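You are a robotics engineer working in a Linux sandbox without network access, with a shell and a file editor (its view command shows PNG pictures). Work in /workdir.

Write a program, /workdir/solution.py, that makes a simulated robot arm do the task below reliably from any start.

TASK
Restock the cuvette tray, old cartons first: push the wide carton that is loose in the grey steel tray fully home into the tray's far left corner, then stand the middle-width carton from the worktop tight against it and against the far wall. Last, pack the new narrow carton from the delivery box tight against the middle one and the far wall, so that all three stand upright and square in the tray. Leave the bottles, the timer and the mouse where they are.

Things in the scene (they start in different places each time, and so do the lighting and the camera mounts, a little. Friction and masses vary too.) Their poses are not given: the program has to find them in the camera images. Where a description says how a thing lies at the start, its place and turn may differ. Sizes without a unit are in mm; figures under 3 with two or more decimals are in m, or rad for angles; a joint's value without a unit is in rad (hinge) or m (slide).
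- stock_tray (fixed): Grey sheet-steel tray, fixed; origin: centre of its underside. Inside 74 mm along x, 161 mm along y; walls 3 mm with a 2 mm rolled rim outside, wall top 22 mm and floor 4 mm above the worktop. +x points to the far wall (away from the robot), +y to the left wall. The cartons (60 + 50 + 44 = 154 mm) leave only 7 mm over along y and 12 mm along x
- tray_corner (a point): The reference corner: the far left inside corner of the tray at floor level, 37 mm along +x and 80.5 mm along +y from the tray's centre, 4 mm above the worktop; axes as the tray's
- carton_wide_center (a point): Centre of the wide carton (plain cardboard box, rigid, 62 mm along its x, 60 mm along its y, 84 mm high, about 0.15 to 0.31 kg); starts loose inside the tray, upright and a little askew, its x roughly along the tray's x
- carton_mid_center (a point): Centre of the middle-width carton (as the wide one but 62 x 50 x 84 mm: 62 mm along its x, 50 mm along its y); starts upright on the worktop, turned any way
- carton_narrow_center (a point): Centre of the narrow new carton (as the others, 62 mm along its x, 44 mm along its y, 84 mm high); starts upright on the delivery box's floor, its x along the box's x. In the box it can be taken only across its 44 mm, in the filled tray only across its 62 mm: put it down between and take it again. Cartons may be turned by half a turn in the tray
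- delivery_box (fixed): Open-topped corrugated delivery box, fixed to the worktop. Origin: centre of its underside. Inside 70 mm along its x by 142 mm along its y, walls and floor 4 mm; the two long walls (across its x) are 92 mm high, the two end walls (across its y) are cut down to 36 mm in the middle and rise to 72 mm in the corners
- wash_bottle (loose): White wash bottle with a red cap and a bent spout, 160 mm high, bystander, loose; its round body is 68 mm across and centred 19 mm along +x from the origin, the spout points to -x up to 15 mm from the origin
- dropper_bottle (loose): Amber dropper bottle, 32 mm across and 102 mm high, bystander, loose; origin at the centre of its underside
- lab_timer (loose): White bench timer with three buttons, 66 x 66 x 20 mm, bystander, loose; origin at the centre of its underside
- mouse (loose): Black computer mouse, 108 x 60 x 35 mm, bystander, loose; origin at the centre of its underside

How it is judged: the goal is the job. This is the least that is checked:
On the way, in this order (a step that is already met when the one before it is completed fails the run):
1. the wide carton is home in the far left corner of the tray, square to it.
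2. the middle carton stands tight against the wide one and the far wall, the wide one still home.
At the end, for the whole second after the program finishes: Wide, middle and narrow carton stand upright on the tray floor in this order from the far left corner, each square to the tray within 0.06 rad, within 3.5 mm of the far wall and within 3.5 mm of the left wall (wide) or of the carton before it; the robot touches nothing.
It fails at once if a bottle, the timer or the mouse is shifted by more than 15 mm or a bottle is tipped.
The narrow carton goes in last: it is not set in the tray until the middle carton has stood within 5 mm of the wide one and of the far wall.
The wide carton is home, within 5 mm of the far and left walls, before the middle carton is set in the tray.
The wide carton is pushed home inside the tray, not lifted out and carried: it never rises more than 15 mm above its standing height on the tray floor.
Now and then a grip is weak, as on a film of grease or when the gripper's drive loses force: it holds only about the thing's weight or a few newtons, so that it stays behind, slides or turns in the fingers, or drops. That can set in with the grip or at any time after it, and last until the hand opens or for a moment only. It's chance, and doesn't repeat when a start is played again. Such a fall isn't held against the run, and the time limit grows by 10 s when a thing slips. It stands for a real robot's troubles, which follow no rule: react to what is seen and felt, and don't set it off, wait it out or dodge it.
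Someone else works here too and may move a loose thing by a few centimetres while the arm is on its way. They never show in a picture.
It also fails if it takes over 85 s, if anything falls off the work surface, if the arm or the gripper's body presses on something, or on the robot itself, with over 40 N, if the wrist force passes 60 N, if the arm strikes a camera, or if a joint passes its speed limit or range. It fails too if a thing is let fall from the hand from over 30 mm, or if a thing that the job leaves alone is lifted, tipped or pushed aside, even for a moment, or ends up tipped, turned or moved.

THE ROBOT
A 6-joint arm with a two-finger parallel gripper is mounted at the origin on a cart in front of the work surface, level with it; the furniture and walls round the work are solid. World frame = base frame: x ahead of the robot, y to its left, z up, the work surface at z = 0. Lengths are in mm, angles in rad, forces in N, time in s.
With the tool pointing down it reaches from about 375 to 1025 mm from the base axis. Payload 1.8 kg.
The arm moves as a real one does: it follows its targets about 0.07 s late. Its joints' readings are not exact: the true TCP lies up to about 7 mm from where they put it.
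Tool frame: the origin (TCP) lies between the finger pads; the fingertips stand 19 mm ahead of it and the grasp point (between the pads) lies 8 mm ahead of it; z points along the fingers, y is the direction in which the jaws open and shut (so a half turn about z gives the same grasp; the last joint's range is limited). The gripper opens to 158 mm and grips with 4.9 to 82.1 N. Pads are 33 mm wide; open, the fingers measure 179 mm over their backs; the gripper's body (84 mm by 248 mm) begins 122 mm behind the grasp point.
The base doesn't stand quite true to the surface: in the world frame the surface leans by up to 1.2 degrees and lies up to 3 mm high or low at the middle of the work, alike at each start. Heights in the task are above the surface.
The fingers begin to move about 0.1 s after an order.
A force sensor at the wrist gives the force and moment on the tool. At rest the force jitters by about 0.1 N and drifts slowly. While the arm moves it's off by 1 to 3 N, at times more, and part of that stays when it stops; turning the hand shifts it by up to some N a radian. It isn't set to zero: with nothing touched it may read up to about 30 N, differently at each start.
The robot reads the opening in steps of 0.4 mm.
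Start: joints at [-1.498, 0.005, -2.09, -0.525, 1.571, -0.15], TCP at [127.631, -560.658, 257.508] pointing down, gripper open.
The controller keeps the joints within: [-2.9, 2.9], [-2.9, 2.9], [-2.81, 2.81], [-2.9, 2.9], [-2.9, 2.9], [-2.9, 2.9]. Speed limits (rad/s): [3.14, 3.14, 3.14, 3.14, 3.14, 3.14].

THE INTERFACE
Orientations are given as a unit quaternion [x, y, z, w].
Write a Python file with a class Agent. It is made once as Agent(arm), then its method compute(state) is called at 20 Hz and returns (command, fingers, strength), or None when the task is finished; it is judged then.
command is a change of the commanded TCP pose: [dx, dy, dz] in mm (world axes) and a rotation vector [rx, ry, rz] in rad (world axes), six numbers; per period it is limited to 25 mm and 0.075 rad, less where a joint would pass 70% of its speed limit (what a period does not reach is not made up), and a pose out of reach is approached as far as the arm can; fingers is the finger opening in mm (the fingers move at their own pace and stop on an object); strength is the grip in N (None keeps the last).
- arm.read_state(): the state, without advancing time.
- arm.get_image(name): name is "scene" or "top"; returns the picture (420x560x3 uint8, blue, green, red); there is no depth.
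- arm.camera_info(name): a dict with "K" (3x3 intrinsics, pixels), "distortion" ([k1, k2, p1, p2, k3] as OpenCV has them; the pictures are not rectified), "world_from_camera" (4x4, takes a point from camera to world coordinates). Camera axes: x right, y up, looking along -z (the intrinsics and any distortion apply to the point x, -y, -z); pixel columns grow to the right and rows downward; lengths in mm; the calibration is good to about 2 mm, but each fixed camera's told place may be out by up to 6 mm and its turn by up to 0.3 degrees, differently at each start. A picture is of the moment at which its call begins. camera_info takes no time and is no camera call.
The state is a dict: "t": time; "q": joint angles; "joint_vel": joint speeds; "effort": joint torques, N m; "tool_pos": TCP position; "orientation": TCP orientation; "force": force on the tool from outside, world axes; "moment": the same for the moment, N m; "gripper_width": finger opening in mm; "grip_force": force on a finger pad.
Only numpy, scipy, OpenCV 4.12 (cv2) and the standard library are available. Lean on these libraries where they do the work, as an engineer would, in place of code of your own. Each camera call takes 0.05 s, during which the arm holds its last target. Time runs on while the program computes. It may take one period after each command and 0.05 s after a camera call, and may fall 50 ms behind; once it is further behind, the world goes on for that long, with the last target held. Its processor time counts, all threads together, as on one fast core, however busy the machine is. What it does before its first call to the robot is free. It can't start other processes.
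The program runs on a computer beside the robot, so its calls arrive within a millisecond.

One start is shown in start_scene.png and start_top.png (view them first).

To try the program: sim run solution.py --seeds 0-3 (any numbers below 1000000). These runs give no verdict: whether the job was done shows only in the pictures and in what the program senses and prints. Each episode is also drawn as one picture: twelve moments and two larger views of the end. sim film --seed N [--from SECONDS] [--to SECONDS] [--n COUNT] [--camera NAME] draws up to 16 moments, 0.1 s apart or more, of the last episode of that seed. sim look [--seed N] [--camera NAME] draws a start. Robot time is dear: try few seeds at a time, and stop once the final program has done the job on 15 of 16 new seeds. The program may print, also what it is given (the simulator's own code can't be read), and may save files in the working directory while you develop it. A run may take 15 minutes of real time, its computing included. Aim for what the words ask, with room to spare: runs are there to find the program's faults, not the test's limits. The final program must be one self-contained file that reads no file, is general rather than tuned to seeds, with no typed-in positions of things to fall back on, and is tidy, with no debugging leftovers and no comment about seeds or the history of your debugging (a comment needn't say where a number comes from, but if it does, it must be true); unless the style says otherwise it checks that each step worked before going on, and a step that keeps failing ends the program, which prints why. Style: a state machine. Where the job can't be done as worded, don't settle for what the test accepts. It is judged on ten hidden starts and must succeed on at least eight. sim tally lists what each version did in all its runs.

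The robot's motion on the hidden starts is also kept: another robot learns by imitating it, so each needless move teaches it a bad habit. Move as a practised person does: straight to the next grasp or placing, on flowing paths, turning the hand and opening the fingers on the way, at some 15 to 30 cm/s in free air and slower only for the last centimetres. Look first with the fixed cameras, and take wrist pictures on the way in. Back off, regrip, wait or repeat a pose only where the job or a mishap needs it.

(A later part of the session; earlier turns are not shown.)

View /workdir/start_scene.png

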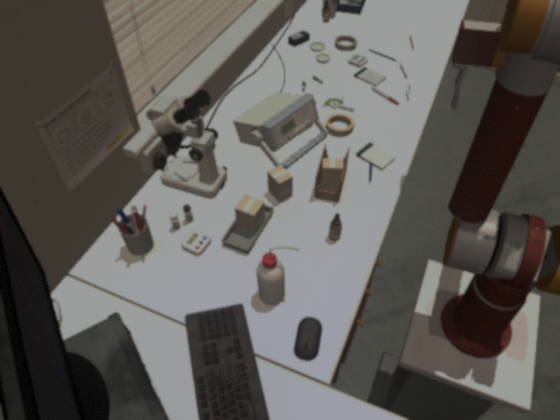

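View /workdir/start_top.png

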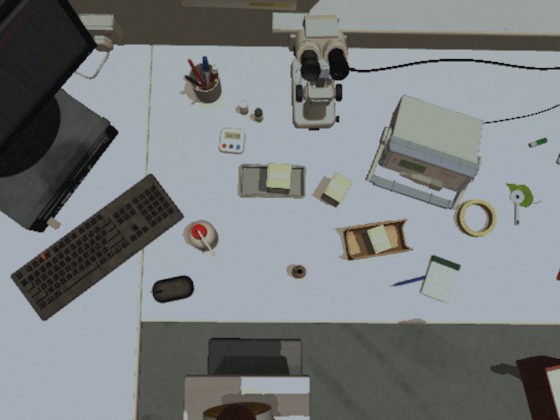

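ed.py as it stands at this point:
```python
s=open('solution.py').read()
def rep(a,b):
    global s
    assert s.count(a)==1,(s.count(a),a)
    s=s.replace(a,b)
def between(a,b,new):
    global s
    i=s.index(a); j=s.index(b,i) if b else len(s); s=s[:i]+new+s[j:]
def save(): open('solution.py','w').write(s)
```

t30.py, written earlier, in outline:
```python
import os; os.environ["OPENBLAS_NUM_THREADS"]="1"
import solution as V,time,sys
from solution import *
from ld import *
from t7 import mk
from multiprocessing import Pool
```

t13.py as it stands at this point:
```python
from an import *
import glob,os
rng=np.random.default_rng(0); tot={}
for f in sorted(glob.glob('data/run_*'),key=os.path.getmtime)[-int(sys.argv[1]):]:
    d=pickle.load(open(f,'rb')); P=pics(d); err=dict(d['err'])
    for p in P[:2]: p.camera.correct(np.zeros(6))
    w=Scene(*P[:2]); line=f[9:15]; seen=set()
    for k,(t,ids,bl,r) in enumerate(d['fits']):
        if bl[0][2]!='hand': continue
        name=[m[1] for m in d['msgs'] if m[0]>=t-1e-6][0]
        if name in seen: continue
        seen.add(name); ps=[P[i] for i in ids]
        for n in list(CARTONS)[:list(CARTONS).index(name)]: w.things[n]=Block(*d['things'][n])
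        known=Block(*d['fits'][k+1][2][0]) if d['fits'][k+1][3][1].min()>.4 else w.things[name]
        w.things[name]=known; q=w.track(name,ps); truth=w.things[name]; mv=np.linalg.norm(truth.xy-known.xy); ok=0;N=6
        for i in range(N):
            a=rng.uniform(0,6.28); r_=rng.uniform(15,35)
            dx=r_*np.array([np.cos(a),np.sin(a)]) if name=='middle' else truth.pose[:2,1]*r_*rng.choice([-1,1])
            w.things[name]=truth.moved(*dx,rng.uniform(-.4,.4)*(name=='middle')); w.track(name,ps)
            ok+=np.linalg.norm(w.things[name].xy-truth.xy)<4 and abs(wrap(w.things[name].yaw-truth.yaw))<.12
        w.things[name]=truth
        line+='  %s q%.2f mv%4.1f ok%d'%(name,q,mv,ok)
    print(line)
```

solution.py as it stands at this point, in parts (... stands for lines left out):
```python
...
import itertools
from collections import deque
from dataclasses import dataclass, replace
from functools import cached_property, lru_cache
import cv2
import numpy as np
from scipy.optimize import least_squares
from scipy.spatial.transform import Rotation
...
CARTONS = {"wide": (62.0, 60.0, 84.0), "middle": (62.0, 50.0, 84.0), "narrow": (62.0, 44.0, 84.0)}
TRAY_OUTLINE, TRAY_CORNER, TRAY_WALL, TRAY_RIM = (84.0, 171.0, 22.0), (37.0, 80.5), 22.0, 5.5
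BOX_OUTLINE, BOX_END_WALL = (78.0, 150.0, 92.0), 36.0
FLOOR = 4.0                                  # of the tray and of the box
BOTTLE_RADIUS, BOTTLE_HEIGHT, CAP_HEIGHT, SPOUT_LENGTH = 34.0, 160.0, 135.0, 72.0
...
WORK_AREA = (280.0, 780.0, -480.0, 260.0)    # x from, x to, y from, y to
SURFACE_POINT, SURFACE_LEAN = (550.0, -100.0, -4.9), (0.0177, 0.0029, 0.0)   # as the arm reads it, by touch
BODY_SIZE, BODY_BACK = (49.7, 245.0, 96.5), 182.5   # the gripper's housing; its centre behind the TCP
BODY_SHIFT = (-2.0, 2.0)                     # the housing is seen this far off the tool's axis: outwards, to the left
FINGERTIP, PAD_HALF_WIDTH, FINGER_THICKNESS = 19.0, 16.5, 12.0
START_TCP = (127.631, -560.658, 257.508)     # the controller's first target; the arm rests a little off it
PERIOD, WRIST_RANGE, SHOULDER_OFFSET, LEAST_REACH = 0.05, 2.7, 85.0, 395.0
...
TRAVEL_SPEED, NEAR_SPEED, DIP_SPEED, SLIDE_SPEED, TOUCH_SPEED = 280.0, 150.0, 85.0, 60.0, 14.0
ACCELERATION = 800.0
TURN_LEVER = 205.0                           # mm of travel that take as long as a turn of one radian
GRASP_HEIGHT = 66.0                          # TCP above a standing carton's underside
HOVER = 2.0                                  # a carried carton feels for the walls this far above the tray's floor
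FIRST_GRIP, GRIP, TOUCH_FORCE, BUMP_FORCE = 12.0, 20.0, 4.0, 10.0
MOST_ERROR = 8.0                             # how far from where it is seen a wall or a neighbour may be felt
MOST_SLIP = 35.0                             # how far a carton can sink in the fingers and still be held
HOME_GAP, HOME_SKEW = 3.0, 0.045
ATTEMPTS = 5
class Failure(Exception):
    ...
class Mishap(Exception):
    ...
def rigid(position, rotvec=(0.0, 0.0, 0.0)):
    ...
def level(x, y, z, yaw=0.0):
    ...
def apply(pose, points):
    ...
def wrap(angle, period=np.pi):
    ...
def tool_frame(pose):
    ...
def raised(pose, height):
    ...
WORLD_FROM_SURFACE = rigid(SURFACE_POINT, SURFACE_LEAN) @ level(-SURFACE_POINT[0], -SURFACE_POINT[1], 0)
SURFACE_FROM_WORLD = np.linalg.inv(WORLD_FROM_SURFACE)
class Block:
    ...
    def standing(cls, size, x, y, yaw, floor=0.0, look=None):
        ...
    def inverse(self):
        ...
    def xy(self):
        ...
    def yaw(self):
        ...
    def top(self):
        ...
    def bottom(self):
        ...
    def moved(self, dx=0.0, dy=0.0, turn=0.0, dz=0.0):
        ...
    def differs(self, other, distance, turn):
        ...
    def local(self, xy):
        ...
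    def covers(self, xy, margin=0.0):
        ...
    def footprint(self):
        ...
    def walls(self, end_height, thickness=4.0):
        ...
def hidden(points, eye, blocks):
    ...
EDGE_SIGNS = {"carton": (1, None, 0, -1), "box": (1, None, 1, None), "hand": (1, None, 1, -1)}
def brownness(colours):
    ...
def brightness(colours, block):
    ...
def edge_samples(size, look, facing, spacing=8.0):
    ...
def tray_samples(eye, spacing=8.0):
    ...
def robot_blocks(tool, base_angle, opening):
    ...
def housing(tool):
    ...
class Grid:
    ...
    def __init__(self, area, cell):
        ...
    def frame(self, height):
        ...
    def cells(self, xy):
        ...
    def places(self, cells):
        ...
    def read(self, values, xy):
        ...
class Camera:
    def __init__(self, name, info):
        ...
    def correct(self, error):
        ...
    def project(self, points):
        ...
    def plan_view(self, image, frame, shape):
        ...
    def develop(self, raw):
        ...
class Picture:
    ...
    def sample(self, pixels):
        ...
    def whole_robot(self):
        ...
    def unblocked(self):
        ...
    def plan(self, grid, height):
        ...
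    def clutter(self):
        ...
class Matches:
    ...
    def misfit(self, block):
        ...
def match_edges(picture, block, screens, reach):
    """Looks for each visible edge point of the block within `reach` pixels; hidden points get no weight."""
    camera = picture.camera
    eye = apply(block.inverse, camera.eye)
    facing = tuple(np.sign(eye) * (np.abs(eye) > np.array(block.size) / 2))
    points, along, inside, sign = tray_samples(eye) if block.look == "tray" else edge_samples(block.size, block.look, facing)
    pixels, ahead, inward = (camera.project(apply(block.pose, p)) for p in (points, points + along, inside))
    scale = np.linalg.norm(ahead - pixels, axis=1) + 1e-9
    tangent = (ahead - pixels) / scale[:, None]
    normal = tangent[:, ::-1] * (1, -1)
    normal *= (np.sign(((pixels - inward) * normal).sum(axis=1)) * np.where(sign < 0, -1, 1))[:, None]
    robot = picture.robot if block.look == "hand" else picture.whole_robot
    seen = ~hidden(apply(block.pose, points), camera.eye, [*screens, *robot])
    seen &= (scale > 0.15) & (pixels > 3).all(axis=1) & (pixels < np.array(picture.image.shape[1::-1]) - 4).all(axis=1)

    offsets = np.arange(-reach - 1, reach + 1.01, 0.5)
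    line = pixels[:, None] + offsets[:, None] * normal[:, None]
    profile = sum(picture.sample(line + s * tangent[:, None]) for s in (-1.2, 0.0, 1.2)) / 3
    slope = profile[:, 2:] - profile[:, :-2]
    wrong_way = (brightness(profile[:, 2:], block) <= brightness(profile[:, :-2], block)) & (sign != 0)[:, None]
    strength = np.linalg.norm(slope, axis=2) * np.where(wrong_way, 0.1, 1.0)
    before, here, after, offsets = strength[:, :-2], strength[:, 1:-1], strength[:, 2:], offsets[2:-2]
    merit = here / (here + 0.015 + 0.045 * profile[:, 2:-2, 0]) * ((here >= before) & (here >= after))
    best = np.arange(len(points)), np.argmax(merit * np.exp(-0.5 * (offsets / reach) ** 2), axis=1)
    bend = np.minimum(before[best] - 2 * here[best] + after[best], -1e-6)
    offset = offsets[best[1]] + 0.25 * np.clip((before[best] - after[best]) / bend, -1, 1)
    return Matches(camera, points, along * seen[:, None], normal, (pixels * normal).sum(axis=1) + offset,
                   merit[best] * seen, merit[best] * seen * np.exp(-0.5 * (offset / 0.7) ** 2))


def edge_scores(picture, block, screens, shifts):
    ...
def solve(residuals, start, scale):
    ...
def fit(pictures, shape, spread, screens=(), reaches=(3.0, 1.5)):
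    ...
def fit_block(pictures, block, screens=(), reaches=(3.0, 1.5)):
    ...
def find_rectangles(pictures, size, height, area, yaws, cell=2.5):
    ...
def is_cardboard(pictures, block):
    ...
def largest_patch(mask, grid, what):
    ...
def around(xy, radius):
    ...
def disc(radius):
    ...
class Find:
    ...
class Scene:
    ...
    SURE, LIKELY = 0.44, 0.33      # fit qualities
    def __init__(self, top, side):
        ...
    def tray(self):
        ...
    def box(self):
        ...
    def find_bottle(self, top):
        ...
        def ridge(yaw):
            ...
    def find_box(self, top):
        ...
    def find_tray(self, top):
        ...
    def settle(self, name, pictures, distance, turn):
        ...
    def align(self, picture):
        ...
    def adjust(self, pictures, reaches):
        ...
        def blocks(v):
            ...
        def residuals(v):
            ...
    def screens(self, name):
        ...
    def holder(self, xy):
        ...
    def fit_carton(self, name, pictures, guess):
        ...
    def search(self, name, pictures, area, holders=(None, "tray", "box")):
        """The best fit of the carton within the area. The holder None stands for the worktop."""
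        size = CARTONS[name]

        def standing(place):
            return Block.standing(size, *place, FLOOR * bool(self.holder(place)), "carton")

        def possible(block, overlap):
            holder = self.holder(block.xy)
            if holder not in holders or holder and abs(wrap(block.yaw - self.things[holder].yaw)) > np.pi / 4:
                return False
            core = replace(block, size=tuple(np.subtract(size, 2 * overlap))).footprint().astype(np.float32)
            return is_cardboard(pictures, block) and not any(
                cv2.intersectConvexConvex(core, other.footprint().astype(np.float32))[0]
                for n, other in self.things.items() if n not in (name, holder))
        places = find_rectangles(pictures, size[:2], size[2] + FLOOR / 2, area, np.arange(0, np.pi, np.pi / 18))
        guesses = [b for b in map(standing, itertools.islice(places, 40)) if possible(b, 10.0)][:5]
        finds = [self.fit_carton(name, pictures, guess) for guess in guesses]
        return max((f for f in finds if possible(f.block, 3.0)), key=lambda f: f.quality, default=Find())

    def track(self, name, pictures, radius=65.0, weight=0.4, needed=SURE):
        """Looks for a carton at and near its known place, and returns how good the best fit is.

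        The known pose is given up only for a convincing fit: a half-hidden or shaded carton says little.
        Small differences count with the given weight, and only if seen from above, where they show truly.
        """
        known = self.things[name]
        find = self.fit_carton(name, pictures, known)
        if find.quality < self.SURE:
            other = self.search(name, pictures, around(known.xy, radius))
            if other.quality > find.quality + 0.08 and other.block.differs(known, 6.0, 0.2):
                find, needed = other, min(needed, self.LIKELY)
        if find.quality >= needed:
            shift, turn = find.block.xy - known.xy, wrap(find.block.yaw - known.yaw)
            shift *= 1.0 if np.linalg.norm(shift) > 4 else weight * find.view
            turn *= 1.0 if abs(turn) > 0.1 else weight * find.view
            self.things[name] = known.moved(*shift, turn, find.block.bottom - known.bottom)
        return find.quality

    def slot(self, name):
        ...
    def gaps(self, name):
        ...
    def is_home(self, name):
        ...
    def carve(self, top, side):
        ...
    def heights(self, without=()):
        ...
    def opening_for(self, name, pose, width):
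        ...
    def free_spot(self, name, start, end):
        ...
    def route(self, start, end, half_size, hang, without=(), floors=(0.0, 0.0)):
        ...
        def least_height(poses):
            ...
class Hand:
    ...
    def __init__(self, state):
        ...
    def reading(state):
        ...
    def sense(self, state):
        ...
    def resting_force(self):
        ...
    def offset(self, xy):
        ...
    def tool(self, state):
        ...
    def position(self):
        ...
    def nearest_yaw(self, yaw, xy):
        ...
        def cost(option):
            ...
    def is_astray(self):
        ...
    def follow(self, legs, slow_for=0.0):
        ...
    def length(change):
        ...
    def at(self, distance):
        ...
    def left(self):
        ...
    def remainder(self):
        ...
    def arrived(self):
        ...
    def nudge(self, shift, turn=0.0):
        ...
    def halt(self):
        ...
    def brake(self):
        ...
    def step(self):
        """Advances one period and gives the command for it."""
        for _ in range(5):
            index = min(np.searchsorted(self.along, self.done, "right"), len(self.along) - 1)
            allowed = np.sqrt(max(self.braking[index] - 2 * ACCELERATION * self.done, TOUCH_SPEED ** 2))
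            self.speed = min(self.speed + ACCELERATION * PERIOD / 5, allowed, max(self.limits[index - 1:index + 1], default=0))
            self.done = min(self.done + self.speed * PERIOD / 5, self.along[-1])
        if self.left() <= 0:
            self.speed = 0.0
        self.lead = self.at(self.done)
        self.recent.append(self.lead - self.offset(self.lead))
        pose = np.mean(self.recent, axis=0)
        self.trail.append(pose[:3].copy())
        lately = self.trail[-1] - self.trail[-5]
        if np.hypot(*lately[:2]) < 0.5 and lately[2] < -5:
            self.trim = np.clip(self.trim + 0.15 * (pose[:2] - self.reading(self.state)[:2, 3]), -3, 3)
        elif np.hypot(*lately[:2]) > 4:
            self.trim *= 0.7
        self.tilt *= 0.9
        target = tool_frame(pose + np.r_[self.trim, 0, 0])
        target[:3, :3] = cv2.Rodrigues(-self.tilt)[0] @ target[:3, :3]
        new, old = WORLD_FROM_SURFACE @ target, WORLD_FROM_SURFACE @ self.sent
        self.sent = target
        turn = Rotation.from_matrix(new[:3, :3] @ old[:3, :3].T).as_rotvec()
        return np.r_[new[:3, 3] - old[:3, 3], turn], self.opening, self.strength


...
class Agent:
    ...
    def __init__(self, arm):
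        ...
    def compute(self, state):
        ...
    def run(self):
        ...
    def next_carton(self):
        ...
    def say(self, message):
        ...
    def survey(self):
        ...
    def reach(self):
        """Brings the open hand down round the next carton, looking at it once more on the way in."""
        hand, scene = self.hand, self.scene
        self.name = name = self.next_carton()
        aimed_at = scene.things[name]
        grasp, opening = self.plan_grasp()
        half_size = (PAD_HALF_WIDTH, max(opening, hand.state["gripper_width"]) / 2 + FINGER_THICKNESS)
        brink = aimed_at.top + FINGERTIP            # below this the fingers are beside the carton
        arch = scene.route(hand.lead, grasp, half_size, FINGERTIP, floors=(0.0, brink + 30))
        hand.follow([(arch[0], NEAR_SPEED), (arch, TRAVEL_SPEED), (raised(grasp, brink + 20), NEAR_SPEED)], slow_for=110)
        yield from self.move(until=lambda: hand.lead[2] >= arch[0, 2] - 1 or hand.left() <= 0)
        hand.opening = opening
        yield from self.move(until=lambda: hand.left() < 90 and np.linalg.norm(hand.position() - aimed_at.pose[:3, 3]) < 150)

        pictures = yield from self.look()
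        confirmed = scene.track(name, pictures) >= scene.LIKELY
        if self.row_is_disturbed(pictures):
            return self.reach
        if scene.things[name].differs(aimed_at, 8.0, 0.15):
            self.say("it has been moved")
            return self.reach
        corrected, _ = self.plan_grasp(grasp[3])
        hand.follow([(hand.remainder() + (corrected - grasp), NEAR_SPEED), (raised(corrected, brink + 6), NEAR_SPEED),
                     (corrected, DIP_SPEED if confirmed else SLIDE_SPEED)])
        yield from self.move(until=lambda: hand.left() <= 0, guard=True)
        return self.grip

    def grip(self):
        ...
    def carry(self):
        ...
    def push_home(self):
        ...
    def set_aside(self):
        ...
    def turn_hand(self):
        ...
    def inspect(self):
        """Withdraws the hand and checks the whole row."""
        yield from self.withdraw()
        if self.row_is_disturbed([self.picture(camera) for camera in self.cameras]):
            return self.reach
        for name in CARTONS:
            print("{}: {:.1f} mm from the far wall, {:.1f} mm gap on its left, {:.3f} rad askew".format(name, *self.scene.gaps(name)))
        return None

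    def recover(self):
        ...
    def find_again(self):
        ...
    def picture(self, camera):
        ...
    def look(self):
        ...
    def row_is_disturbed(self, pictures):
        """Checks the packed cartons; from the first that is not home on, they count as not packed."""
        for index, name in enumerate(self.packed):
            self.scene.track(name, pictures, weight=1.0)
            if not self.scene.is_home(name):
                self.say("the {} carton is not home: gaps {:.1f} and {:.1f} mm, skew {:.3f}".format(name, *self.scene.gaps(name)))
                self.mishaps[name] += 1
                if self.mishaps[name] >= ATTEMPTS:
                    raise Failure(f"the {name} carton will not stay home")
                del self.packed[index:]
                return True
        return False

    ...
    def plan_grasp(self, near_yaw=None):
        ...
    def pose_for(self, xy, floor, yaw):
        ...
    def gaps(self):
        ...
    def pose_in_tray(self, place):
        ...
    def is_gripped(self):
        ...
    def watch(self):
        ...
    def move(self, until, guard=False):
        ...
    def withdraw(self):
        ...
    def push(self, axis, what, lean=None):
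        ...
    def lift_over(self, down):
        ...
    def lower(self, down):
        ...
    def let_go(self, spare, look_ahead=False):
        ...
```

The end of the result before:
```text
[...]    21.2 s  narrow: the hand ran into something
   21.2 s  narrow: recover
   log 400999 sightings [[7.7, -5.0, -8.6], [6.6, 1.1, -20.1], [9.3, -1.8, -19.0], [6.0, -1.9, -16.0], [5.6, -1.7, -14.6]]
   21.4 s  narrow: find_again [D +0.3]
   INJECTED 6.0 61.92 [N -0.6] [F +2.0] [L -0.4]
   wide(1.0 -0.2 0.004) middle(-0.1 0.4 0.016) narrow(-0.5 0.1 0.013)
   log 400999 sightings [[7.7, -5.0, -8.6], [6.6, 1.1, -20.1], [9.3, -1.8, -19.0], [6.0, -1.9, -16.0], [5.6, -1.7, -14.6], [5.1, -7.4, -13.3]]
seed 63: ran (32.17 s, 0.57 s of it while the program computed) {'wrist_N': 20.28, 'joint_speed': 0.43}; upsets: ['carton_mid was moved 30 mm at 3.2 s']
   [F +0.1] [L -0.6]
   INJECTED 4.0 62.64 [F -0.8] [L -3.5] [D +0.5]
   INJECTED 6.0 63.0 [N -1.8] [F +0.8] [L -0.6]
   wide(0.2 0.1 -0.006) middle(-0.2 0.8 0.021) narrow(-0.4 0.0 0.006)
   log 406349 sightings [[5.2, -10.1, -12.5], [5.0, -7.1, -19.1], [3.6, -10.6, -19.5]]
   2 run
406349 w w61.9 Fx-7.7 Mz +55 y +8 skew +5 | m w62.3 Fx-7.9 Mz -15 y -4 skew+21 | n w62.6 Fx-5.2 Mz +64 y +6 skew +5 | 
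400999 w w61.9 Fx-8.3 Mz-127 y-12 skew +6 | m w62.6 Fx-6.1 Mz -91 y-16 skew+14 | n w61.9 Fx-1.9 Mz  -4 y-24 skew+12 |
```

```bash
cd /workdir && python3 an.py 400999 f 17 23 | cut -c1-170 | head -40
```

View /workdir/z.png

```text
18.18 [12, 13] (62.0, 44.0, 84.0) [ 534.7 -269.3   46. ] yaw 0.62 [0.129, 0.058, -0.001] q [0.72, 0.63] 1.0
20.08 [14, 15] (49.7, 245.0, 96.5) [ 487.9 -179.9  337.1] yaw -2.30 [-2.646, 0.945, -0.001, 4.521] q [0.52, 0.6] 1.0
20.08 [14, 15] (62.0, 44.0, 84.0) [ 535.9 -271.5   46. ] yaw 0.56 [1.223, -2.086, -0.059] q [0.23, 0.37] 0.0
20.08 [14, 15] (62.0, 44.0, 84.0) [ 575.7 -211.8   42. ] yaw 0.44 [-0.666, -3.143, -0.087] q [0.18, 0.28] 0.0625
20.08 [14, 15] (62.0, 44.0, 84.0) [ 547.8 -318.    46. ] yaw 0.43 [-0.559, 2.156, -0.098] q [0.33, 0.08] 0.3125
20.08 [14, 15] (62.0, 44.0, 84.0) [ 579.5 -206.3   42. ] yaw 0.79 [-0.766, -1.321, -0.081] q [0.24, 0.2] 0.125
20.08 [14, 15] (62.0, 44.0, 84.0) [ 548.  -307.2   46. ] yaw 0.43 [4.788, 1.965, 0.085] q [0.33, 0.35] 0.4375
20.08 [14, 15] (62.0, 44.0, 84.0) [ 559.3 -302.1   46. ] yaw 0.40 [0.501, -1.27, 0.049] q [0.46, 0.37] 0.4375
20.08 [14, 15] (62.0, 60.0, 84.0) [583.   53.5  46. ] yaw -0.15 [-0.148, 0.019, 0.001] q [0.61, 0.67] 1.0
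20.08 [14, 15] (62.0, 50.0, 84.0) [575.4  -1.3  46. ] yaw -0.14 [0.051, -0.334, 0.015] q [0.65, 0.66] 1.0
20.48 [16, 17] (49.7, 245.0, 96.5) [ 504.8 -223.9  335. ] yaw -2.42 [-0.572, 0.324, 0.001, 5.305] q [0.51, 0.67] 1.0
20.48 [16, 17] (62.0, 44.0, 84.0) [ 554.2 -316.5   46. ] yaw 0.49 [1.48, -11.488, 0.09] q [0.24, 0.41] 0.0
20.48 [16, 17] (62.0, 44.0, 84.0) [ 611.7 -264.7   42. ] yaw 0.31 [-0.448, 0.352, -0.041] q [0.19, 0.34] 0.1875
20.48 [16, 17] (62.0, 44.0, 84.0) [ 577.1 -273.4   46. ] yaw 2.82 [-1.416, 0.814, -0.145] q [0.16, 0.2] 0.0
20.48 [16, 17] (62.0, 44.0, 84.0) [ 599.6 -246.6   42. ] yaw 1.15 [1.398, -3.65, 0.107] q [0.29, 0.22] 0.3125
20.48 [16, 17] (62.0, 44.0, 84.0) [ 604.2 -244.9   42. ] yaw 0.43 [-3.445, 0.529, 0.086] q [0.17, 0.35] 0.125
20.48 [16, 17] (62.0, 44.0, 84.0) [ 591.5 -244.4   42. ] yaw 1.62 [1.757, -2.184, 0.053] q [0.28, 0.19] 0.25
20.48 [16, 17] (62.0, 60.0, 84.0) [583.   53.4  46. ] yaw -0.15 [0.062, -0.025, 0.002] q [0.59, 0.68] 1.0
20.48 [16, 17] (62.0, 50.0, 84.0) [575.4  -1.3  46. ] yaw -0.15 [-0.025, 0.033, -0.002] q [0.64, 0.67] 1.0
22.13 [18, 19] (62.0, 44.0, 84.0) [ 556.4 -317.2   46. ] yaw 0.47 [3.681, -12.187, 0.077] q [0.27, 0.28] 0.0
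22.13 [18, 19] (62.0, 44.0, 84.0) [ 680.8 -285.4   42. ] yaw 2.13 [-1.076, -0.569, 0.038] q [0.14, 0.4] 1.0
22.13 [18, 19] (62.0, 44.0, 84.0) [ 680.7 -285.9   42. ] yaw 1.72 [-1.409, -0.147, -0.029] q [0.12, 0.31] 0.9375
22.13 [18, 19] (62.0, 44.0, 84.0) [ 510.7 -163.4   42. ] yaw 1.96 [2.253, 0.203, 0.038] q [0.17, 0.25] 1.0
22.13 [18, 19] (62.0, 44.0, 84.0) [ 583.4 -216.7   42. ] yaw 1.87 [0.761, -2.93, -0.052] q [0.25, 0.16] 0.875
22.13 [18, 19] (62.0, 44.0, 84.0) [ 632.7 -186.3   42. ] yaw 0.40 [1.631, -3.698, 0.046] q [0.18, 0.27] 1.0
```

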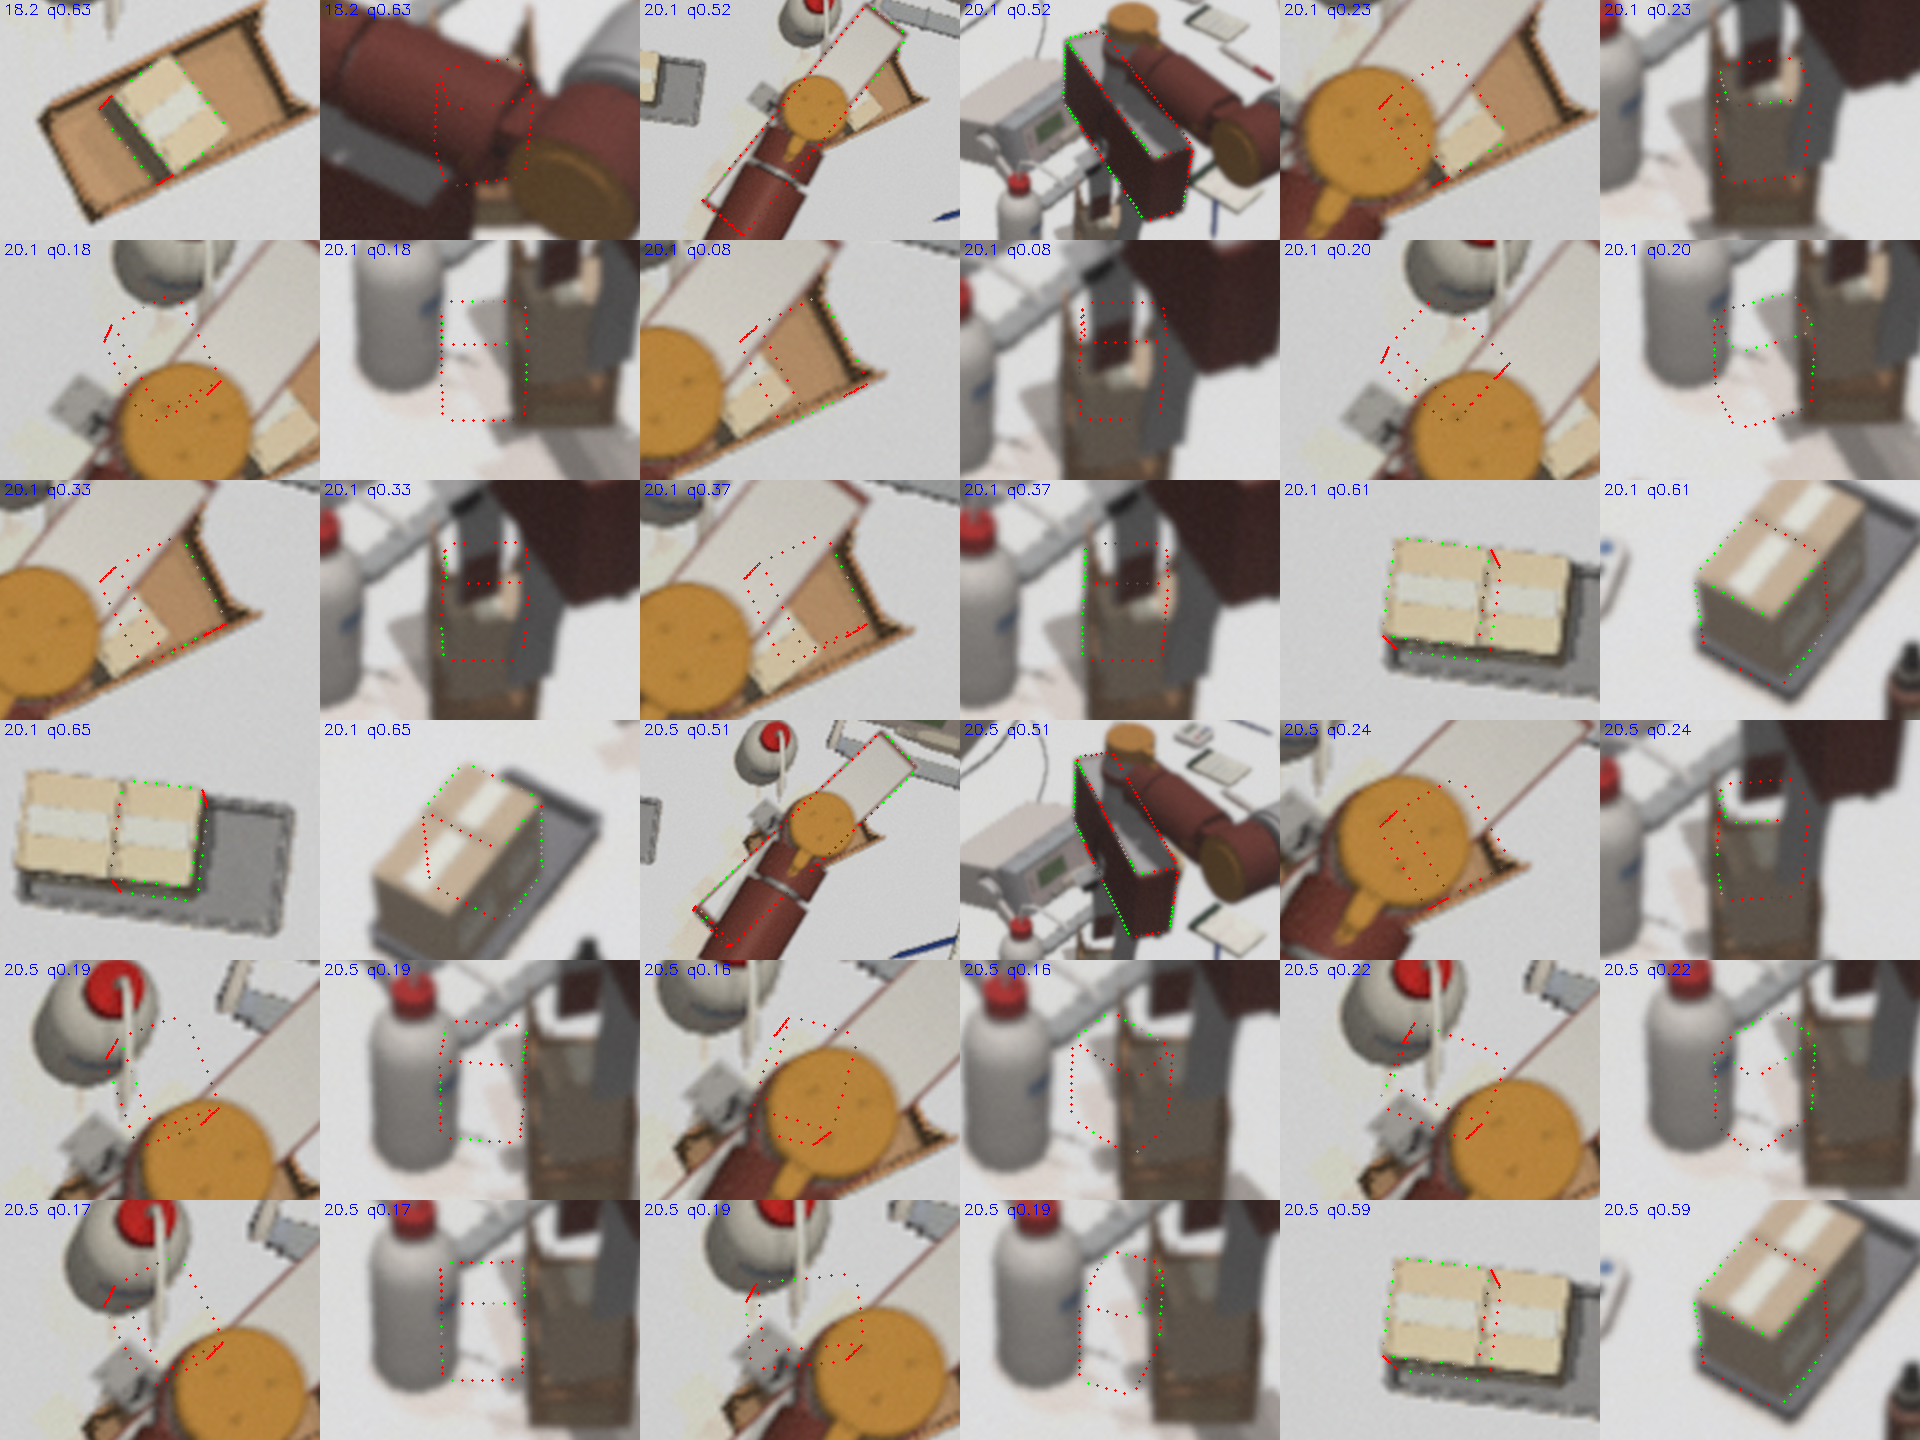

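```bash
cd /workdir && cat > e41.py <<'E'
from ed import *
rep("""        return max((f for f in finds if possible(f.block, 3.0)), key=lambda f: f.quality, default=Find())
""","""        # The box's own edges can pass for a half-hidden carton, so in there only a clear view counts.
        finds = [f for f in finds if self.holder(f.block.xy) != "box" or f.view * f.quality > 0.4]
        return max((f for f in finds if possible(f.block, 3.0)), key=lambda f: f.quality, default=Find())
""")
save()
E
python3 e41.py; cat > t37.py <<'E'
from t30 import *
def one(s):
    pics=mk(load(s)); w=Scene.__new__(Scene); keep=[]
    def spy(*a): f=Scene.search(w,*a); keep.append(f.quality*(f.view if a[0]=='narrow' else 1)); return f
    w.search=spy; w.__init__(*pics); return keep
R=np.array(Pool(4).map(one,range(64))); print(np.sort(R,axis=0)[:6])
E
python3 t37.py; python3 t13.py 8
```

```text
415751  wide q0.44 mv 0.0 ok0  middle q0.57 mv 5.0 ok6  narrow q0.44 mv 0.0 ok0
397007  wide q0.51 mv 0.0 ok6  middle q0.48 mv 0.1 ok6  narrow q0.50 mv 0.1 ok2
394722  wide q0.33 mv 0.0 ok0  middle q0.53 mv 0.0 ok6  narrow q0.32 mv 0.0 ok0
422013  wide q0.45 mv 0.0 ok6  middle q0.58 mv 0.0 ok6  narrow q0.41 mv 0.0 ok0
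386383  wide q0.55 mv 0.0 ok6  middle q0.56 mv 0.0 ok6  narrow q0.46 mv 0.0 ok0
394499  wide q0.55 mv 0.0 ok6  middle q0.61 mv 0.0 ok6
406349  wide q0.47 mv 0.0 ok6  middle q0.51 mv 0.0 ok6  narrow q0.52 mv 0.0 ok0
400999  wide q0.54 mv 0.0 ok6  middle q0.58 mv 0.0 ok6  narrow q0.22 mv 0.0 ok0
multiprocessing.pool.RemoteTraceback: 
"""
Traceback (most recent call last):
  File "/workdir/t37.py", line 5, in one
    w.search=spy; w.__init__(*pics); return keep
                  ~~~~~~~~~~^^^^^^^
  File "/workdir/solution.py", line 482, in __init__
    raise Failure(f"cannot find the {name} carton")
solution.Failure: cannot find the narrow carton
"""

The above exception was the direct cause of the following exception:

Traceback (most recent call last):
  File "/workdir/t37.py", line 6, in <module>
    R=np.array(Pool(4).map(one,range(64))); print(np.sort(R,axis=0)[:6])
               ~~~~~~~~~~~^^^^^^^^^^^^^^^
solution.Failure: cannot find the narrow carton
```

```bash
cd /workdir && cat > e42.py <<'E'
from ed import *
rep("""        # The box's own edges can pass for a half-hidden carton, so in there only a clear view counts.
        finds = [f for f in finds if self.holder(f.block.xy) != "box" or f.view * f.quality > 0.4]
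""","")
rep("""                find, needed = other, min(needed, self.LIKELY)
""","""                # The box's own edges can pass for a half-hidden carton, so in there only a clear view counts.
                if self.holder(other.block.xy) != "box" or other.view * other.quality > 0.4:
                    find, needed = other, min(needed, self.LIKELY)
""")
save()
E
python3 e42.py; python3 t37.py
```

```text
[[0.43 0.39 0.48]
 [0.44 0.42 0.5 ]
 [0.44 0.43 0.51]
 [0.47 0.44 0.51]
 [0.47 0.45 0.52]
 [0.47 0.46 0.52]]
```

```bash
cd /workdir && awk 'length>120{print FILENAME":"FNR": "length}' solution.py; python3 - <<'E'
import ast,re
s=open('/workdir/solution.py').read(); t=ast.parse(s)
names=set()
for n in ast.walk(t):
    if isinstance(n,(ast.FunctionDef,ast.ClassDef)): names.add(n.name)
    if isinstance(n,ast.Name) and isinstance(n.ctx,ast.Store): names.add(n.id)
    if isinstance(n,ast.Attribute) and isinstance(n.ctx,ast.Store): names.add(n.attr)
    if isinstance(n,ast.arg): names.add(n.arg)
print([n for n in names if len(re.findall(r'\b'+n+r'\b',s))<2])
E
sed -n 385,700p solution.py
```

```text
solution.py:340: 125
solution.py:429: 122
solution.py:692: 129
solution.py:868: 127
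solution.py:957: 121
solution.py:960: 125
solution.py:1091: 134
solution.py:1146: 130
['Agent', 'compute']
    for reach in reaches:
        found = [match_edges(p, b, screens, reach) for p, b in zip(pictures, shape(v))]
        v = solve(lambda w: np.concatenate([*map(Matches.misfit, found, shape(w)), 0.3 * w / spread]), v, spread / 5)
    found = [match_edges(p, b, screens, 1.5) for p, b in zip(pictures, shape(v))]
    directions, support = np.vstack([m.directions for m in found]), np.concatenate([m.support for m in found])
    shares = directions @ [[1.0, 0.0], [0.0, 1.0], [0.5, 0.5]]
    from_above = sum(m.directions.sum() for m in found if m.camera.name == "top")
    return v, support @ shares / (shares.sum(axis=0) + 3), np.clip((from_above - 8) / 16, 0, 1)


def fit_block(pictures, block, screens=(), reaches=(3.0, 1.5)):
    v, support, view = fit(pictures, lambda w: [block.moved(*w)] * len(pictures), (8.0, 8.0, 0.2), screens, reaches)
    return block.moved(*v), support, view


def find_rectangles(pictures, size, height, area, yaws, cell=2.5):
    """Places (x, y, yaw) where the outline of a level rectangle shows, the best first."""
    x0, x1, y0, y1 = area
    nx, ny = np.round(np.array(size) / cell).astype(int)
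    found = []
    for yaw in yaws:
        turn = np.abs(level(0, 0, 0, yaw)[:2, :2])
        extent = turn @ (x1 - x0, y1 - y0) + np.array(size) + 4 * cell
        cols, rows = (extent / cell).astype(int)
        frame = (level((x0 + x1) / 2, (y0 + y1) / 2, height, yaw) @ level(*(-extent / 2), 0)
                 @ np.diag([cell, cell, 1.0, 1.0]))
        across = 0
        for picture in pictures:
            view = picture.camera.plan_view(picture.image, frame, (rows, cols))
            slopes = np.sqrt([cv2.transform(cv2.Sobel(view, -1, *d, scale=0.125) ** 2, np.ones((1, 3)))
                              for d in ((1, 0), (0, 1))])
            unblocked = picture.camera.plan_view(picture.unblocked, frame, (rows, cols))
            across = across + unblocked * slopes / (slopes[0] + slopes[1] + 0.04)
        ex = cv2.blur(across[0] - 0.5 * across[1], (1, ny))[ny // 2:rows - ny + ny // 2]
        ey = cv2.blur(across[1] - 0.5 * across[0], (nx, 1))[:, nx // 2:cols - nx + nx // 2]
        sides = np.array([ex[:, :-nx], ex[:, nx:], ey[:-ny], ey[ny:]])
        score = sides.mean(axis=0) + 0.5 * sides.min(axis=0)
        r, c = np.nonzero(score == cv2.dilate(score, np.ones((7, 7))))
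        x, y, _ = apply(frame, np.c_[c + nx / 2, r + ny / 2, 0 * c]).T
        found.append(np.c_[score[r, c], x, y, 0 * x + yaw][(x > x0) & (x < x1) & (y > y0) & (y < y1)])
    found = np.vstack(found)
    found = found[np.argsort(-found[:, 0]), 1:]
    while len(found):
        yield found[0]
        found = found[(np.hypot(*(found[:, :2] - found[0, :2]).T) > 10) | (np.abs(wrap(found[:, 2] - found[0, 2])) > 0.3)]


def is_cardboard(pictures, block):
    """Whether the block's top, on both sides of the tape, is as light and as warm as a carton's."""
    points = apply(block.pose, [(x, y, block.size[2] / 2) for x in (-22, 22) for y in (-12, 0, 12)])
    colours = np.vstack([p.sample(p.camera.project(points)[None])[0][~hidden(points, p.camera.eye, p.whole_robot)]
                         for p in pictures])
    return len(colours) > 0 and (np.median(colours, axis=0)[:2] > (0.25, 0.04)).all()


def largest_patch(mask, grid, what):
    mask = cv2.morphologyEx(mask.astype(np.uint8), cv2.MORPH_CLOSE, np.ones((5, 5)))
    outlines = cv2.findContours(mask, cv2.RETR_EXTERNAL, cv2.CHAIN_APPROX_NONE)[0]
    if not outlines:
        raise Failure(f"cannot see {what}")
    return grid.places(max(map(cv2.convexHull, outlines), key=cv2.contourArea)[:, 0]).astype(np.float32)


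def around(xy, radius):
    return xy[0] - radius, xy[0] + radius, xy[1] - radius, xy[1] + radius


def disc(radius):
    return cv2.getStructuringElement(cv2.MORPH_ELLIPSE, (2 * radius + 1, 2 * radius + 1))


# ---------------------------------------------------------------- the scene

@dataclass
class Find:
    """A carton fitted to the pictures, how well it fits, and how fully it is seen from above."""
    block: Block = None
    quality: float = 0.0
    view: float = 0.0


class Scene:
    """Where things are, and what stands in the way."""
    SURE, LIKELY = 0.44, 0.33      # fit qualities

    def __init__(self, top, side):
        self.things = {}
        self.grid = Grid((100.0, 900.0, -640.0, 320.0), 4.0)
        self.find_bottle(top)
        self.find_box(top)
        self.find_tray(top)
        self.align(side)
        self.adjust([top, side], (1.5,))
        for name, holder in (("wide", "tray"), ("narrow", "box"), ("middle", None)):
            area = around(self.things[holder].xy, 55) if holder else WORK_AREA
            find = self.search(name, [top, side], area, (holder,))
            if find.quality < 0.25:
                raise Failure(f"cannot find the {name} carton")
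            self.things[name] = find.block
        self.adjust([top, side], (1.5,))
        self.settle("tray", [top, side], 6.0, 0.03)
        self.adjust([top, side], (1.5,))
        self.bystanders = self.carve(top, side)

    @property
    def tray(self):
        return self.things["tray"]

    @property
    def box(self):
        return self.things["box"]

    def find_bottle(self, top):
        """The wash bottle by its red cap; the spout is the bright line that leaves the cap's centre."""
        grid = Grid(WORK_AREA, 2.0)
        light, warm, purple = top.plan(grid, CAP_HEIGHT).transpose(2, 0, 1)
        cap = largest_patch((warm > 0.8 * light) & (purple > 0.7 * light) & (light > 0.2), grid, "the wash bottle")
        centre = cv2.minEnclosingCircle(cap)[0]

        def ridge(yaw):
            frame = level(*centre, BOTTLE_HEIGHT - 5, yaw) @ level(6, -6, 0) @ np.diag([3.0, 6.0, 1.0, 1.0])
            left, middle, right = top.camera.plan_view(top.image, frame, (3, 16))[..., 0]
            return np.minimum(middle - left, middle - right).clip(0).sum()
        yaw = max(np.arange(0, 2 * np.pi, 0.08), key=ridge)
        self.things["bottle"] = Block.standing((1.8 * BOTTLE_RADIUS, 1.8 * BOTTLE_RADIUS, 140.0), *centre, yaw)

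    def find_box(self, top):
        """The box is the brownest thing there is, and it covers about two hundredths of the work area."""
        grid = Grid(WORK_AREA, 2.0)
        colours = top.plan(grid, 0.6 * BOX_OUTLINE[2])
        brown = brownness(colours) * (colours[..., 2] < 0.5 * colours[..., 0])
        outline = largest_patch(brown > 0.65 * np.percentile(brown, 99), grid, "the delivery box")
        centre, (a, b), angle = cv2.minAreaRect(outline)
        yaw = wrap(np.radians(angle) + (a > b) * np.pi / 2)
        self.things["box"] = Block.standing(BOX_OUTLINE, *centre, yaw, look="box")
        if self.settle("box", [top], 14.0, 0.12) < 0.2:
            raise Failure("cannot find the delivery box")

    def find_tray(self, top):
        places = find_rectangles([top], TRAY_OUTLINE[:2], TRAY_OUTLINE[2], WORK_AREA, np.arange(-0.6, 0.61, 0.075))
        place = next(p for p in places if not self.box.covers(p, 30))
        self.things["tray"] = Block.standing(TRAY_OUTLINE, *place, look="tray")
        if self.settle("tray", [top], 16.0, 0.09) < 0.2:
            raise Failure("cannot find the tray")

    def settle(self, name, pictures, distance, turn):
        """Tries all nearby poses of the tray or the box, whose parallel edges and shadows would trap a local fit."""
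        block, screens = self.things[name], self.screens(name)
        moves = np.array(list(itertools.product(np.linspace(-distance, distance, 21), repeat=2)))
        places = block.pose[:3, 3] + np.pad(moves, ((0, 0), (0, 1)))
        shifts = [p.camera.project(places) - p.camera.project(block.pose[:3, 3]) for p in pictures]
        turns = np.arange(-turn, turn + 1e-6, 0.015)
        scores = np.array([sum(edge_scores(p, block.moved(turn=t), screens, s) for p, s in zip(pictures, shifts))
                           for t in turns])
        i, j = np.unravel_index(np.argmax(scores), scores.shape)
        self.things[name], support, _ = fit_block(pictures, block.moved(*moves[j], turns[i]), screens, (1.5,))
        return support.min()

    def align(self, picture):
        """Turns the picture's camera so that the edges of the tray and the box fall where it shows them."""
        camera = picture.camera
        shifts = np.array(list(itertools.product(np.arange(-10, 10.1, 0.5), repeat=2)))
        scores = sum(edge_scores(picture, self.things[n], self.screens(n), shifts) for n in ("tray", "box"))
        du, dv = shifts[np.argmax(scores)] / camera.K[0, 0]
        camera.correct(camera.error + (0, 0, 0, dv, -du, 0))

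    def adjust(self, pictures, reaches):
        """Fits the things and the errors of both cameras' told poses together."""
        cameras = [p.camera for p in pictures]
        names = [n for n in self.things if n != "bottle"]
        spread = np.tile([3.5, 3.5, 3.5, 0.003, 0.003, 0.003], 2)

        def blocks(v):
            for camera, error in zip(cameras, v[:12].reshape(2, 6)):
                camera.correct(error)
            return [self.things[n].moved(*move) for n, move in zip(names, v[12:].reshape(-1, 3))]

        def residuals(v):
            # The prior is split into many small terms so that the robust loss does not discount it.
            return np.concatenate([m.misfit(b) for b, both in zip(blocks(v), found) for m in both]
                                  + [np.tile(0.1 * v[:12] / spread, 36)])
        for reach in reaches:
            found = [[match_edges(p, self.things[n], self.screens(n), reach) for p in pictures] for n in names]
            start = np.r_[cameras[0].error, cameras[1].error, np.zeros(3 * len(names))]
            scale = np.r_[spread, np.tile((2.0, 2.0, 0.05), len(names))]
            self.things.update(zip(names, blocks(solve(residuals, start, scale))))

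    def screens(self, name):
        """The solids that may hide the named thing. Cartons are grown a little, to hide edges that they touch."""
        blocks = []
        for other, block in self.things.items():
            if other == name:
                continue
            if other in ("box", "tray"):
                blocks += block.walls(BOX_END_WALL if other == "box" else block.size[2])
            else:
                blocks.append(replace(block, size=tuple(np.add(block.size, 3.0))))
        return blocks

    def holder(self, xy):
        return next((n for n in ("tray", "box") if self.things[n].covers(xy)), None)

    def fit_carton(self, name, pictures, guess):
        block, support, view = fit_block(pictures, guess, self.screens(name))
        if self.holder(block.xy) != "box":
            return Find(block, support.min(), view)
        # The box's long walls mask the carton's ends, but they also leave it little play.
        across = self.box.local(block.xy)[0]
        return Find(block.moved(*(np.clip(across, -2, 2) - across) * self.box.pose[:2, 0]), support[0], view)

    def search(self, name, pictures, area, holders=(None, "tray", "box")):
        """The best fit of the carton within the area. The holder None stands for the worktop."""
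        size = CARTONS[name]

        def standing(place):
            return Block.standing(size, *place, FLOOR * bool(self.holder(place)), "carton")

        def possible(block, overlap):
            holder = self.holder(block.xy)
            if holder not in holders or holder and abs(wrap(block.yaw - self.things[holder].yaw)) > np.pi / 4:
                return False
            core = replace(block, size=tuple(np.subtract(size, 2 * overlap))).footprint().astype(np.float32)
            return is_cardboard(pictures, block) and not any(
                cv2.intersectConvexConvex(core, other.footprint().astype(np.float32))[0]
                for n, other in self.things.items() if n not in (name, holder))
        places = find_rectangles(pictures, size[:2], size[2] + FLOOR / 2, area, np.arange(0, np.pi, np.pi / 18))
        guesses = [b for b in map(standing, itertools.islice(places, 40)) if possible(b, 10.0)][:5]
        finds = [self.fit_carton(name, pictures, guess) for guess in guesses]
        return max((f for f in finds if possible(f.block, 3.0)), key=lambda f: f.quality, default=Find())

    def track(self, name, pictures, radius=65.0, weight=0.4, needed=SURE):
        """Looks for a carton at and near its known place, and returns how good the best fit is.

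        The known pose is given up only for a convincing fit: a half-hidden or shaded carton says little.
        Small differences count with the given weight, and only if seen from above, where they show truly.
        """
        known = self.things[name]
        find = self.fit_carton(name, pictures, known)
        if find.quality < self.SURE:
            other = self.search(name, pictures, around(known.xy, radius))
            if other.quality > find.quality + 0.08 and other.block.differs(known, 6.0, 0.2):
                # The box's own edges can pass for a half-hidden carton, so in there only a clear view counts.
                if self.holder(other.block.xy) != "box" or other.view * other.quality > 0.4:
                    find, needed = other, min(needed, self.LIKELY)
        if find.quality >= needed:
            shift, turn = find.block.xy - known.xy, wrap(find.block.yaw - known.yaw)
            shift *= 1.0 if np.linalg.norm(shift) > 4 else weight * find.view
            turn *= 1.0 if abs(turn) > 0.1 else weight * find.view
            self.things[name] = known.moved(*shift, turn, find.block.bottom - known.bottom)
        return find.quality

    def slot(self, name):
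        """The carton's final place in the tray's frame, given where the carton before it stands."""
        index = list(CARTONS).index(name)
        edge = TRAY_CORNER[1]
        if index:
            before = list(CARTONS)[index - 1]
            edge = self.tray.local(self.things[before].xy)[1] - CARTONS[before][1] / 2
        return np.array([TRAY_CORNER[0], edge]) - np.array(CARTONS[name][:2]) / 2

    def gaps(self, name):
        """Gap to the far wall, gap to the left, and skew."""
        block = self.things[name]
        return (*(self.slot(name) - self.tray.local(block.xy)), wrap(block.yaw - self.tray.yaw))

    def is_home(self, name):
        far, left, skew = np.abs(self.gaps(name))
        return max(far, left) < HOME_GAP and skew < HOME_SKEW

    def carve(self, top, side):
        """An upper bound on the height of everything that has no model: where neither camera sees the worktop."""
        masks = [(p.camera, p.clutter()) for p in (top, side)]
        heights, solid = np.zeros(self.grid.shape, np.uint8), True
        for z, bound in ((8, 38), (45, 38), (75, 105), (110, 140), (145, 175), (180, 210)):
            for camera, mask in masks[:1 if z == 8 else 2]:
                solid = solid & (camera.plan_view(mask, self.grid.frame(z), self.grid.shape) > 0.5)
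            heights[solid] = bound
        # Only the furniture, which reaches beyond the far side of the work, stands taller than the dropper bottle.
        patches = cv2.connectedComponents((heights > 105).astype(np.uint8))[1]
        furniture = np.isin(patches, patches[:, self.grid.cells((WORK_AREA[1] - 30, 0))[0]:]) & (patches > 0)
        heights[(heights > 105) & ~furniture] = 105
        # The dropper bottle is dark; what only seems as tall, and is pale, is a shadow.
        light, warm, _ = top.plan(self.grid, 80.0).transpose(2, 0, 1)
        dark = cv2.dilate(((light - warm < 0.32) & (heights == 105)).astype(np.uint8), disc(6)) > 0
        tall = cv2.dilate(furniture.astype(np.uint8), disc(6)) > 0
        heights[(heights == 105) & ~dark & ~tall] = 38
        for name, block in self.things.items():
            grown = replace(block, size=tuple(np.add(block.size, 24.0)))
            cv2.fillConvexPoly(heights, self.grid.cells(grown.footprint()), 0)
        bottle = self.things["bottle"]
        centre, tip = (self.grid.cells(apply(bottle.pose, (r, 0, 0))[:2]).tolist() for r in (0, SPOUT_LENGTH))
        cv2.circle(heights, centre, round(BOTTLE_RADIUS / self.grid.cell), BOTTLE_HEIGHT, -1)
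        cv2.line(heights, centre, tip, BOTTLE_HEIGHT, 3)
        return heights

    def heights(self, without=()):
        heights = self.bystanders.copy()
        for name in sorted(set(self.things) - {"bottle", *without}, key=lambda n: self.things[n].top):
            block = self.things[name]
            cv2.fillConvexPoly(heights, self.grid.cells(block.footprint()), block.top + 1)
        return np.maximum(heights, self.bystanders)

    def opening_for(self, name, pose, width):
        """The widest useful opening with which the fingers come down clear of the neighbours."""
        heights = cv2.dilate(self.heights((name, "box")), disc(1))
        for spare in (18.0, 14.0, 10.0):
            reach = width / 2 + spare + FINGER_THICKNESS + 4
            fingers = [(x, s * y, 0) for x in (-PAD_HALF_WIDTH, 0, PAD_HALF_WIDTH) for y in (reach - 10, reach) for s in (1, -1)]
            if self.grid.read(heights, apply(level(*pose), fingers)[:, :2]).max() < pose[2] - FINGERTIP:
                return width + 2 * spare
        return width + 14.0

    def free_spot(self, name, start, end):
        """A place on the worktop, on the way from start to end, with room to turn the open hand round a carton."""
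        heights = self.heights((name,))
        places = self.grid.places(np.moveaxis(np.indices(heights.shape)[::-1], 0, -1))
```

```bash
cd /workdir && cat > e43.py <<'E'
from ed import *
rep("""    points, along, inside, sign = tray_samples(eye) if block.look == "tray" else edge_samples(block.size, block.look, facing)
""","""    points, along, inside, sign = (tray_samples(eye) if block.look == "tray"
                                   else edge_samples(block.size, block.look, facing))
""")
rep("""        found = found[(np.hypot(*(found[:, :2] - found[0, :2]).T) > 10) | (np.abs(wrap(found[:, 2] - found[0, 2])) > 0.3)]
""","""        apart = found - found[0]
        found = found[(np.hypot(apart[:, 0], apart[:, 1]) > 10) | (np.abs(wrap(apart[:, 2])) > 0.3)]
""")
rep("""            fingers = [(x, s * y, 0) for x in (-PAD_HALF_WIDTH, 0, PAD_HALF_WIDTH) for y in (reach - 10, reach) for s in (1, -1)]
""","""            fingers = [(x * PAD_HALF_WIDTH, y, 0) for x in (-1, 0, 1) for y in (-reach, 10 - reach, reach - 10, reach)]
""")
rep("""            self.speed = min(self.speed + ACCELERATION * PERIOD / 5, allowed, max(self.limits[index - 1:index + 1], default=0))
""","""            limit = max(self.limits[index - 1:index + 1], default=0)
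            self.speed = min(self.speed + ACCELERATION * PERIOD / 5, allowed, limit)
""")
rep("""        hand.follow([(arch[0], NEAR_SPEED), (arch, TRAVEL_SPEED), (raised(grasp, brink + 20), NEAR_SPEED)], slow_for=110)
""","""        hand.follow([(arch[0], NEAR_SPEED), (arch, TRAVEL_SPEED), (raised(grasp, brink + 20), NEAR_SPEED)],
                    slow_for=110)
""")
rep("""        yield from self.move(until=lambda: hand.left() < 90 and np.linalg.norm(hand.position() - aimed_at.pose[:3, 3]) < 150)
""","""        centre = aimed_at.pose[:3, 3]
        yield from self.move(until=lambda: hand.left() < 90 and np.linalg.norm(hand.position() - centre) < 150)
""")
rep("""            print("{}: {:.1f} mm from the far wall, {:.1f} mm gap on its left, {:.3f} rad askew".format(name, *self.scene.gaps(name)))
""","""            print(f"{name}: {self.scene.describe(name)}")
""")
rep("""                self.say("the {} carton is not home: gaps {:.1f} and {:.1f} mm, skew {:.3f}".format(name, *self.scene.gaps(name)))
""","""                self.say(f"the {name} carton is not home: {self.scene.describe(name)}")
""")
rep("""    def is_home(self, name):""","""    def describe(self, name):
        return "{:.1f} mm from the far wall, {:.1f} mm gap on its left, {:.3f} rad askew".format(*self.gaps(name))

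    def is_home(self, name):""")
s_=None
import ed
ed.s=ed.s.replace("self.adjust([top, side], (1.5,))","self.adjust([top, side])")
rep("def adjust(self, pictures, reaches):","def adjust(self, pictures):")
rep("""        for reach in reaches:
            found = [[match_edges(p, self.things[n], self.screens(n), reach) for p in pictures] for n in names]
            start = np.r_[cameras[0].error, cameras[1].error, np.zeros(3 * len(names))]
            scale = np.r_[spread, np.tile((2.0, 2.0, 0.05), len(names))]
            self.things.update(zip(names, blocks(solve(residuals, start, scale))))
""","""        start = np.r_[cameras[0].error, cameras[1].error, np.zeros(3 * len(names))]
        scale = np.r_[spread, np.tile((2.0, 2.0, 0.05), len(names))]
        self.things.update(zip(names, blocks(solve(residuals, start, scale))))
""")
rep("""        spread = np.tile([3.5, 3.5, 3.5, 0.003, 0.003, 0.003], 2)
""","""        found = [[match_edges(p, self.things[n], self.screens(n), 1.5) for p in pictures] for n in names]
        spread = np.tile([3.5, 3.5, 3.5, 0.003, 0.003, 0.003], 2)
""")
rep("""        tall = cv2.dilate(furniture.astype(np.uint8), disc(6)) > 0
        heights[(heights == 105) & ~dark & ~tall] = 38
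""","""        by_furniture = cv2.dilate(furniture.astype(np.uint8), disc(6)) > 0
        heights[(heights == 105) & ~dark & ~by_furniture] = 38
""")
rep('''"""The box is the brownest thing there is, and it covers about two hundredths of the work area."""''','''"""The box is the largest of the brownest patches; it covers about two hundredths of the work area."""''')
save()
E
python3 e43.py; awk 'length>120{print FILENAME":"FNR": "length}' solution.py; cat > t38.py <<'E'
from t30 import *
def one(s):
    pics=mk(load(s)); w=Scene(*pics); g=w.grid; c=pics[0].plan(g,30.); br=cv2.blur(brownness(c),(8,8))*(w.bystanders>0)*(w.bystanders!=160)
    P=g.places(np.moveaxis(np.indices(g.shape)[::-1],0,-1)); b=w.things['bottle'].xy
    br*=(np.linalg.norm(P-b,axis=2)>62)&(np.linalg.norm(P-w.box.xy,axis=2)>95)&(P[...,0]>330)&(P[...,0]<760)&(P[...,1]>-400)&(P[...,1]<170)
    x,y=cv2.minMaxLoc(br.astype(np.float32))[3]; l,wm,_=pics[0].plan(g,80.).transpose(2,0,1)
    return s,*g.places((x,y)),br.max(),(l-wm)[y-5:y+6,x-5:x+6].min(),(w.bystanders[y-4:y+5,x-4:x+5]>=105).mean()
R=np.array(Pool(4).map(one,range(64))); print(R[np.argsort(-R[:,4])[:6]]); print(R[np.argsort(R[:,5])[:6]])
E
python3 t38.py
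```

```text
[[  54.    708.   -388.      0.21    0.34    0.99]
 [  35.    704.   -392.      0.22    0.31    0.99]
 [  34.    704.   -384.      0.24    0.29    0.98]
 [  25.    688.   -172.      0.1     0.29    0.65]
 [  58.    716.   -176.      0.16    0.27    0.72]
 [  13.    444.     92.      0.16    0.23    0.78]]
[[  30.    744.   -228.      0.31   -0.06    0.  ]
 [  55.    736.   -248.      0.45    0.08    0.  ]
 [   4.    484.    124.      0.48   -0.09    0.57]
 [  17.    416.     88.      0.23    0.18    0.6 ]
 [  63.    752.     92.      0.17   -0.29    0.6 ]
 [  62.    448.     76.      0.41   -0.05    0.6 ]]
```

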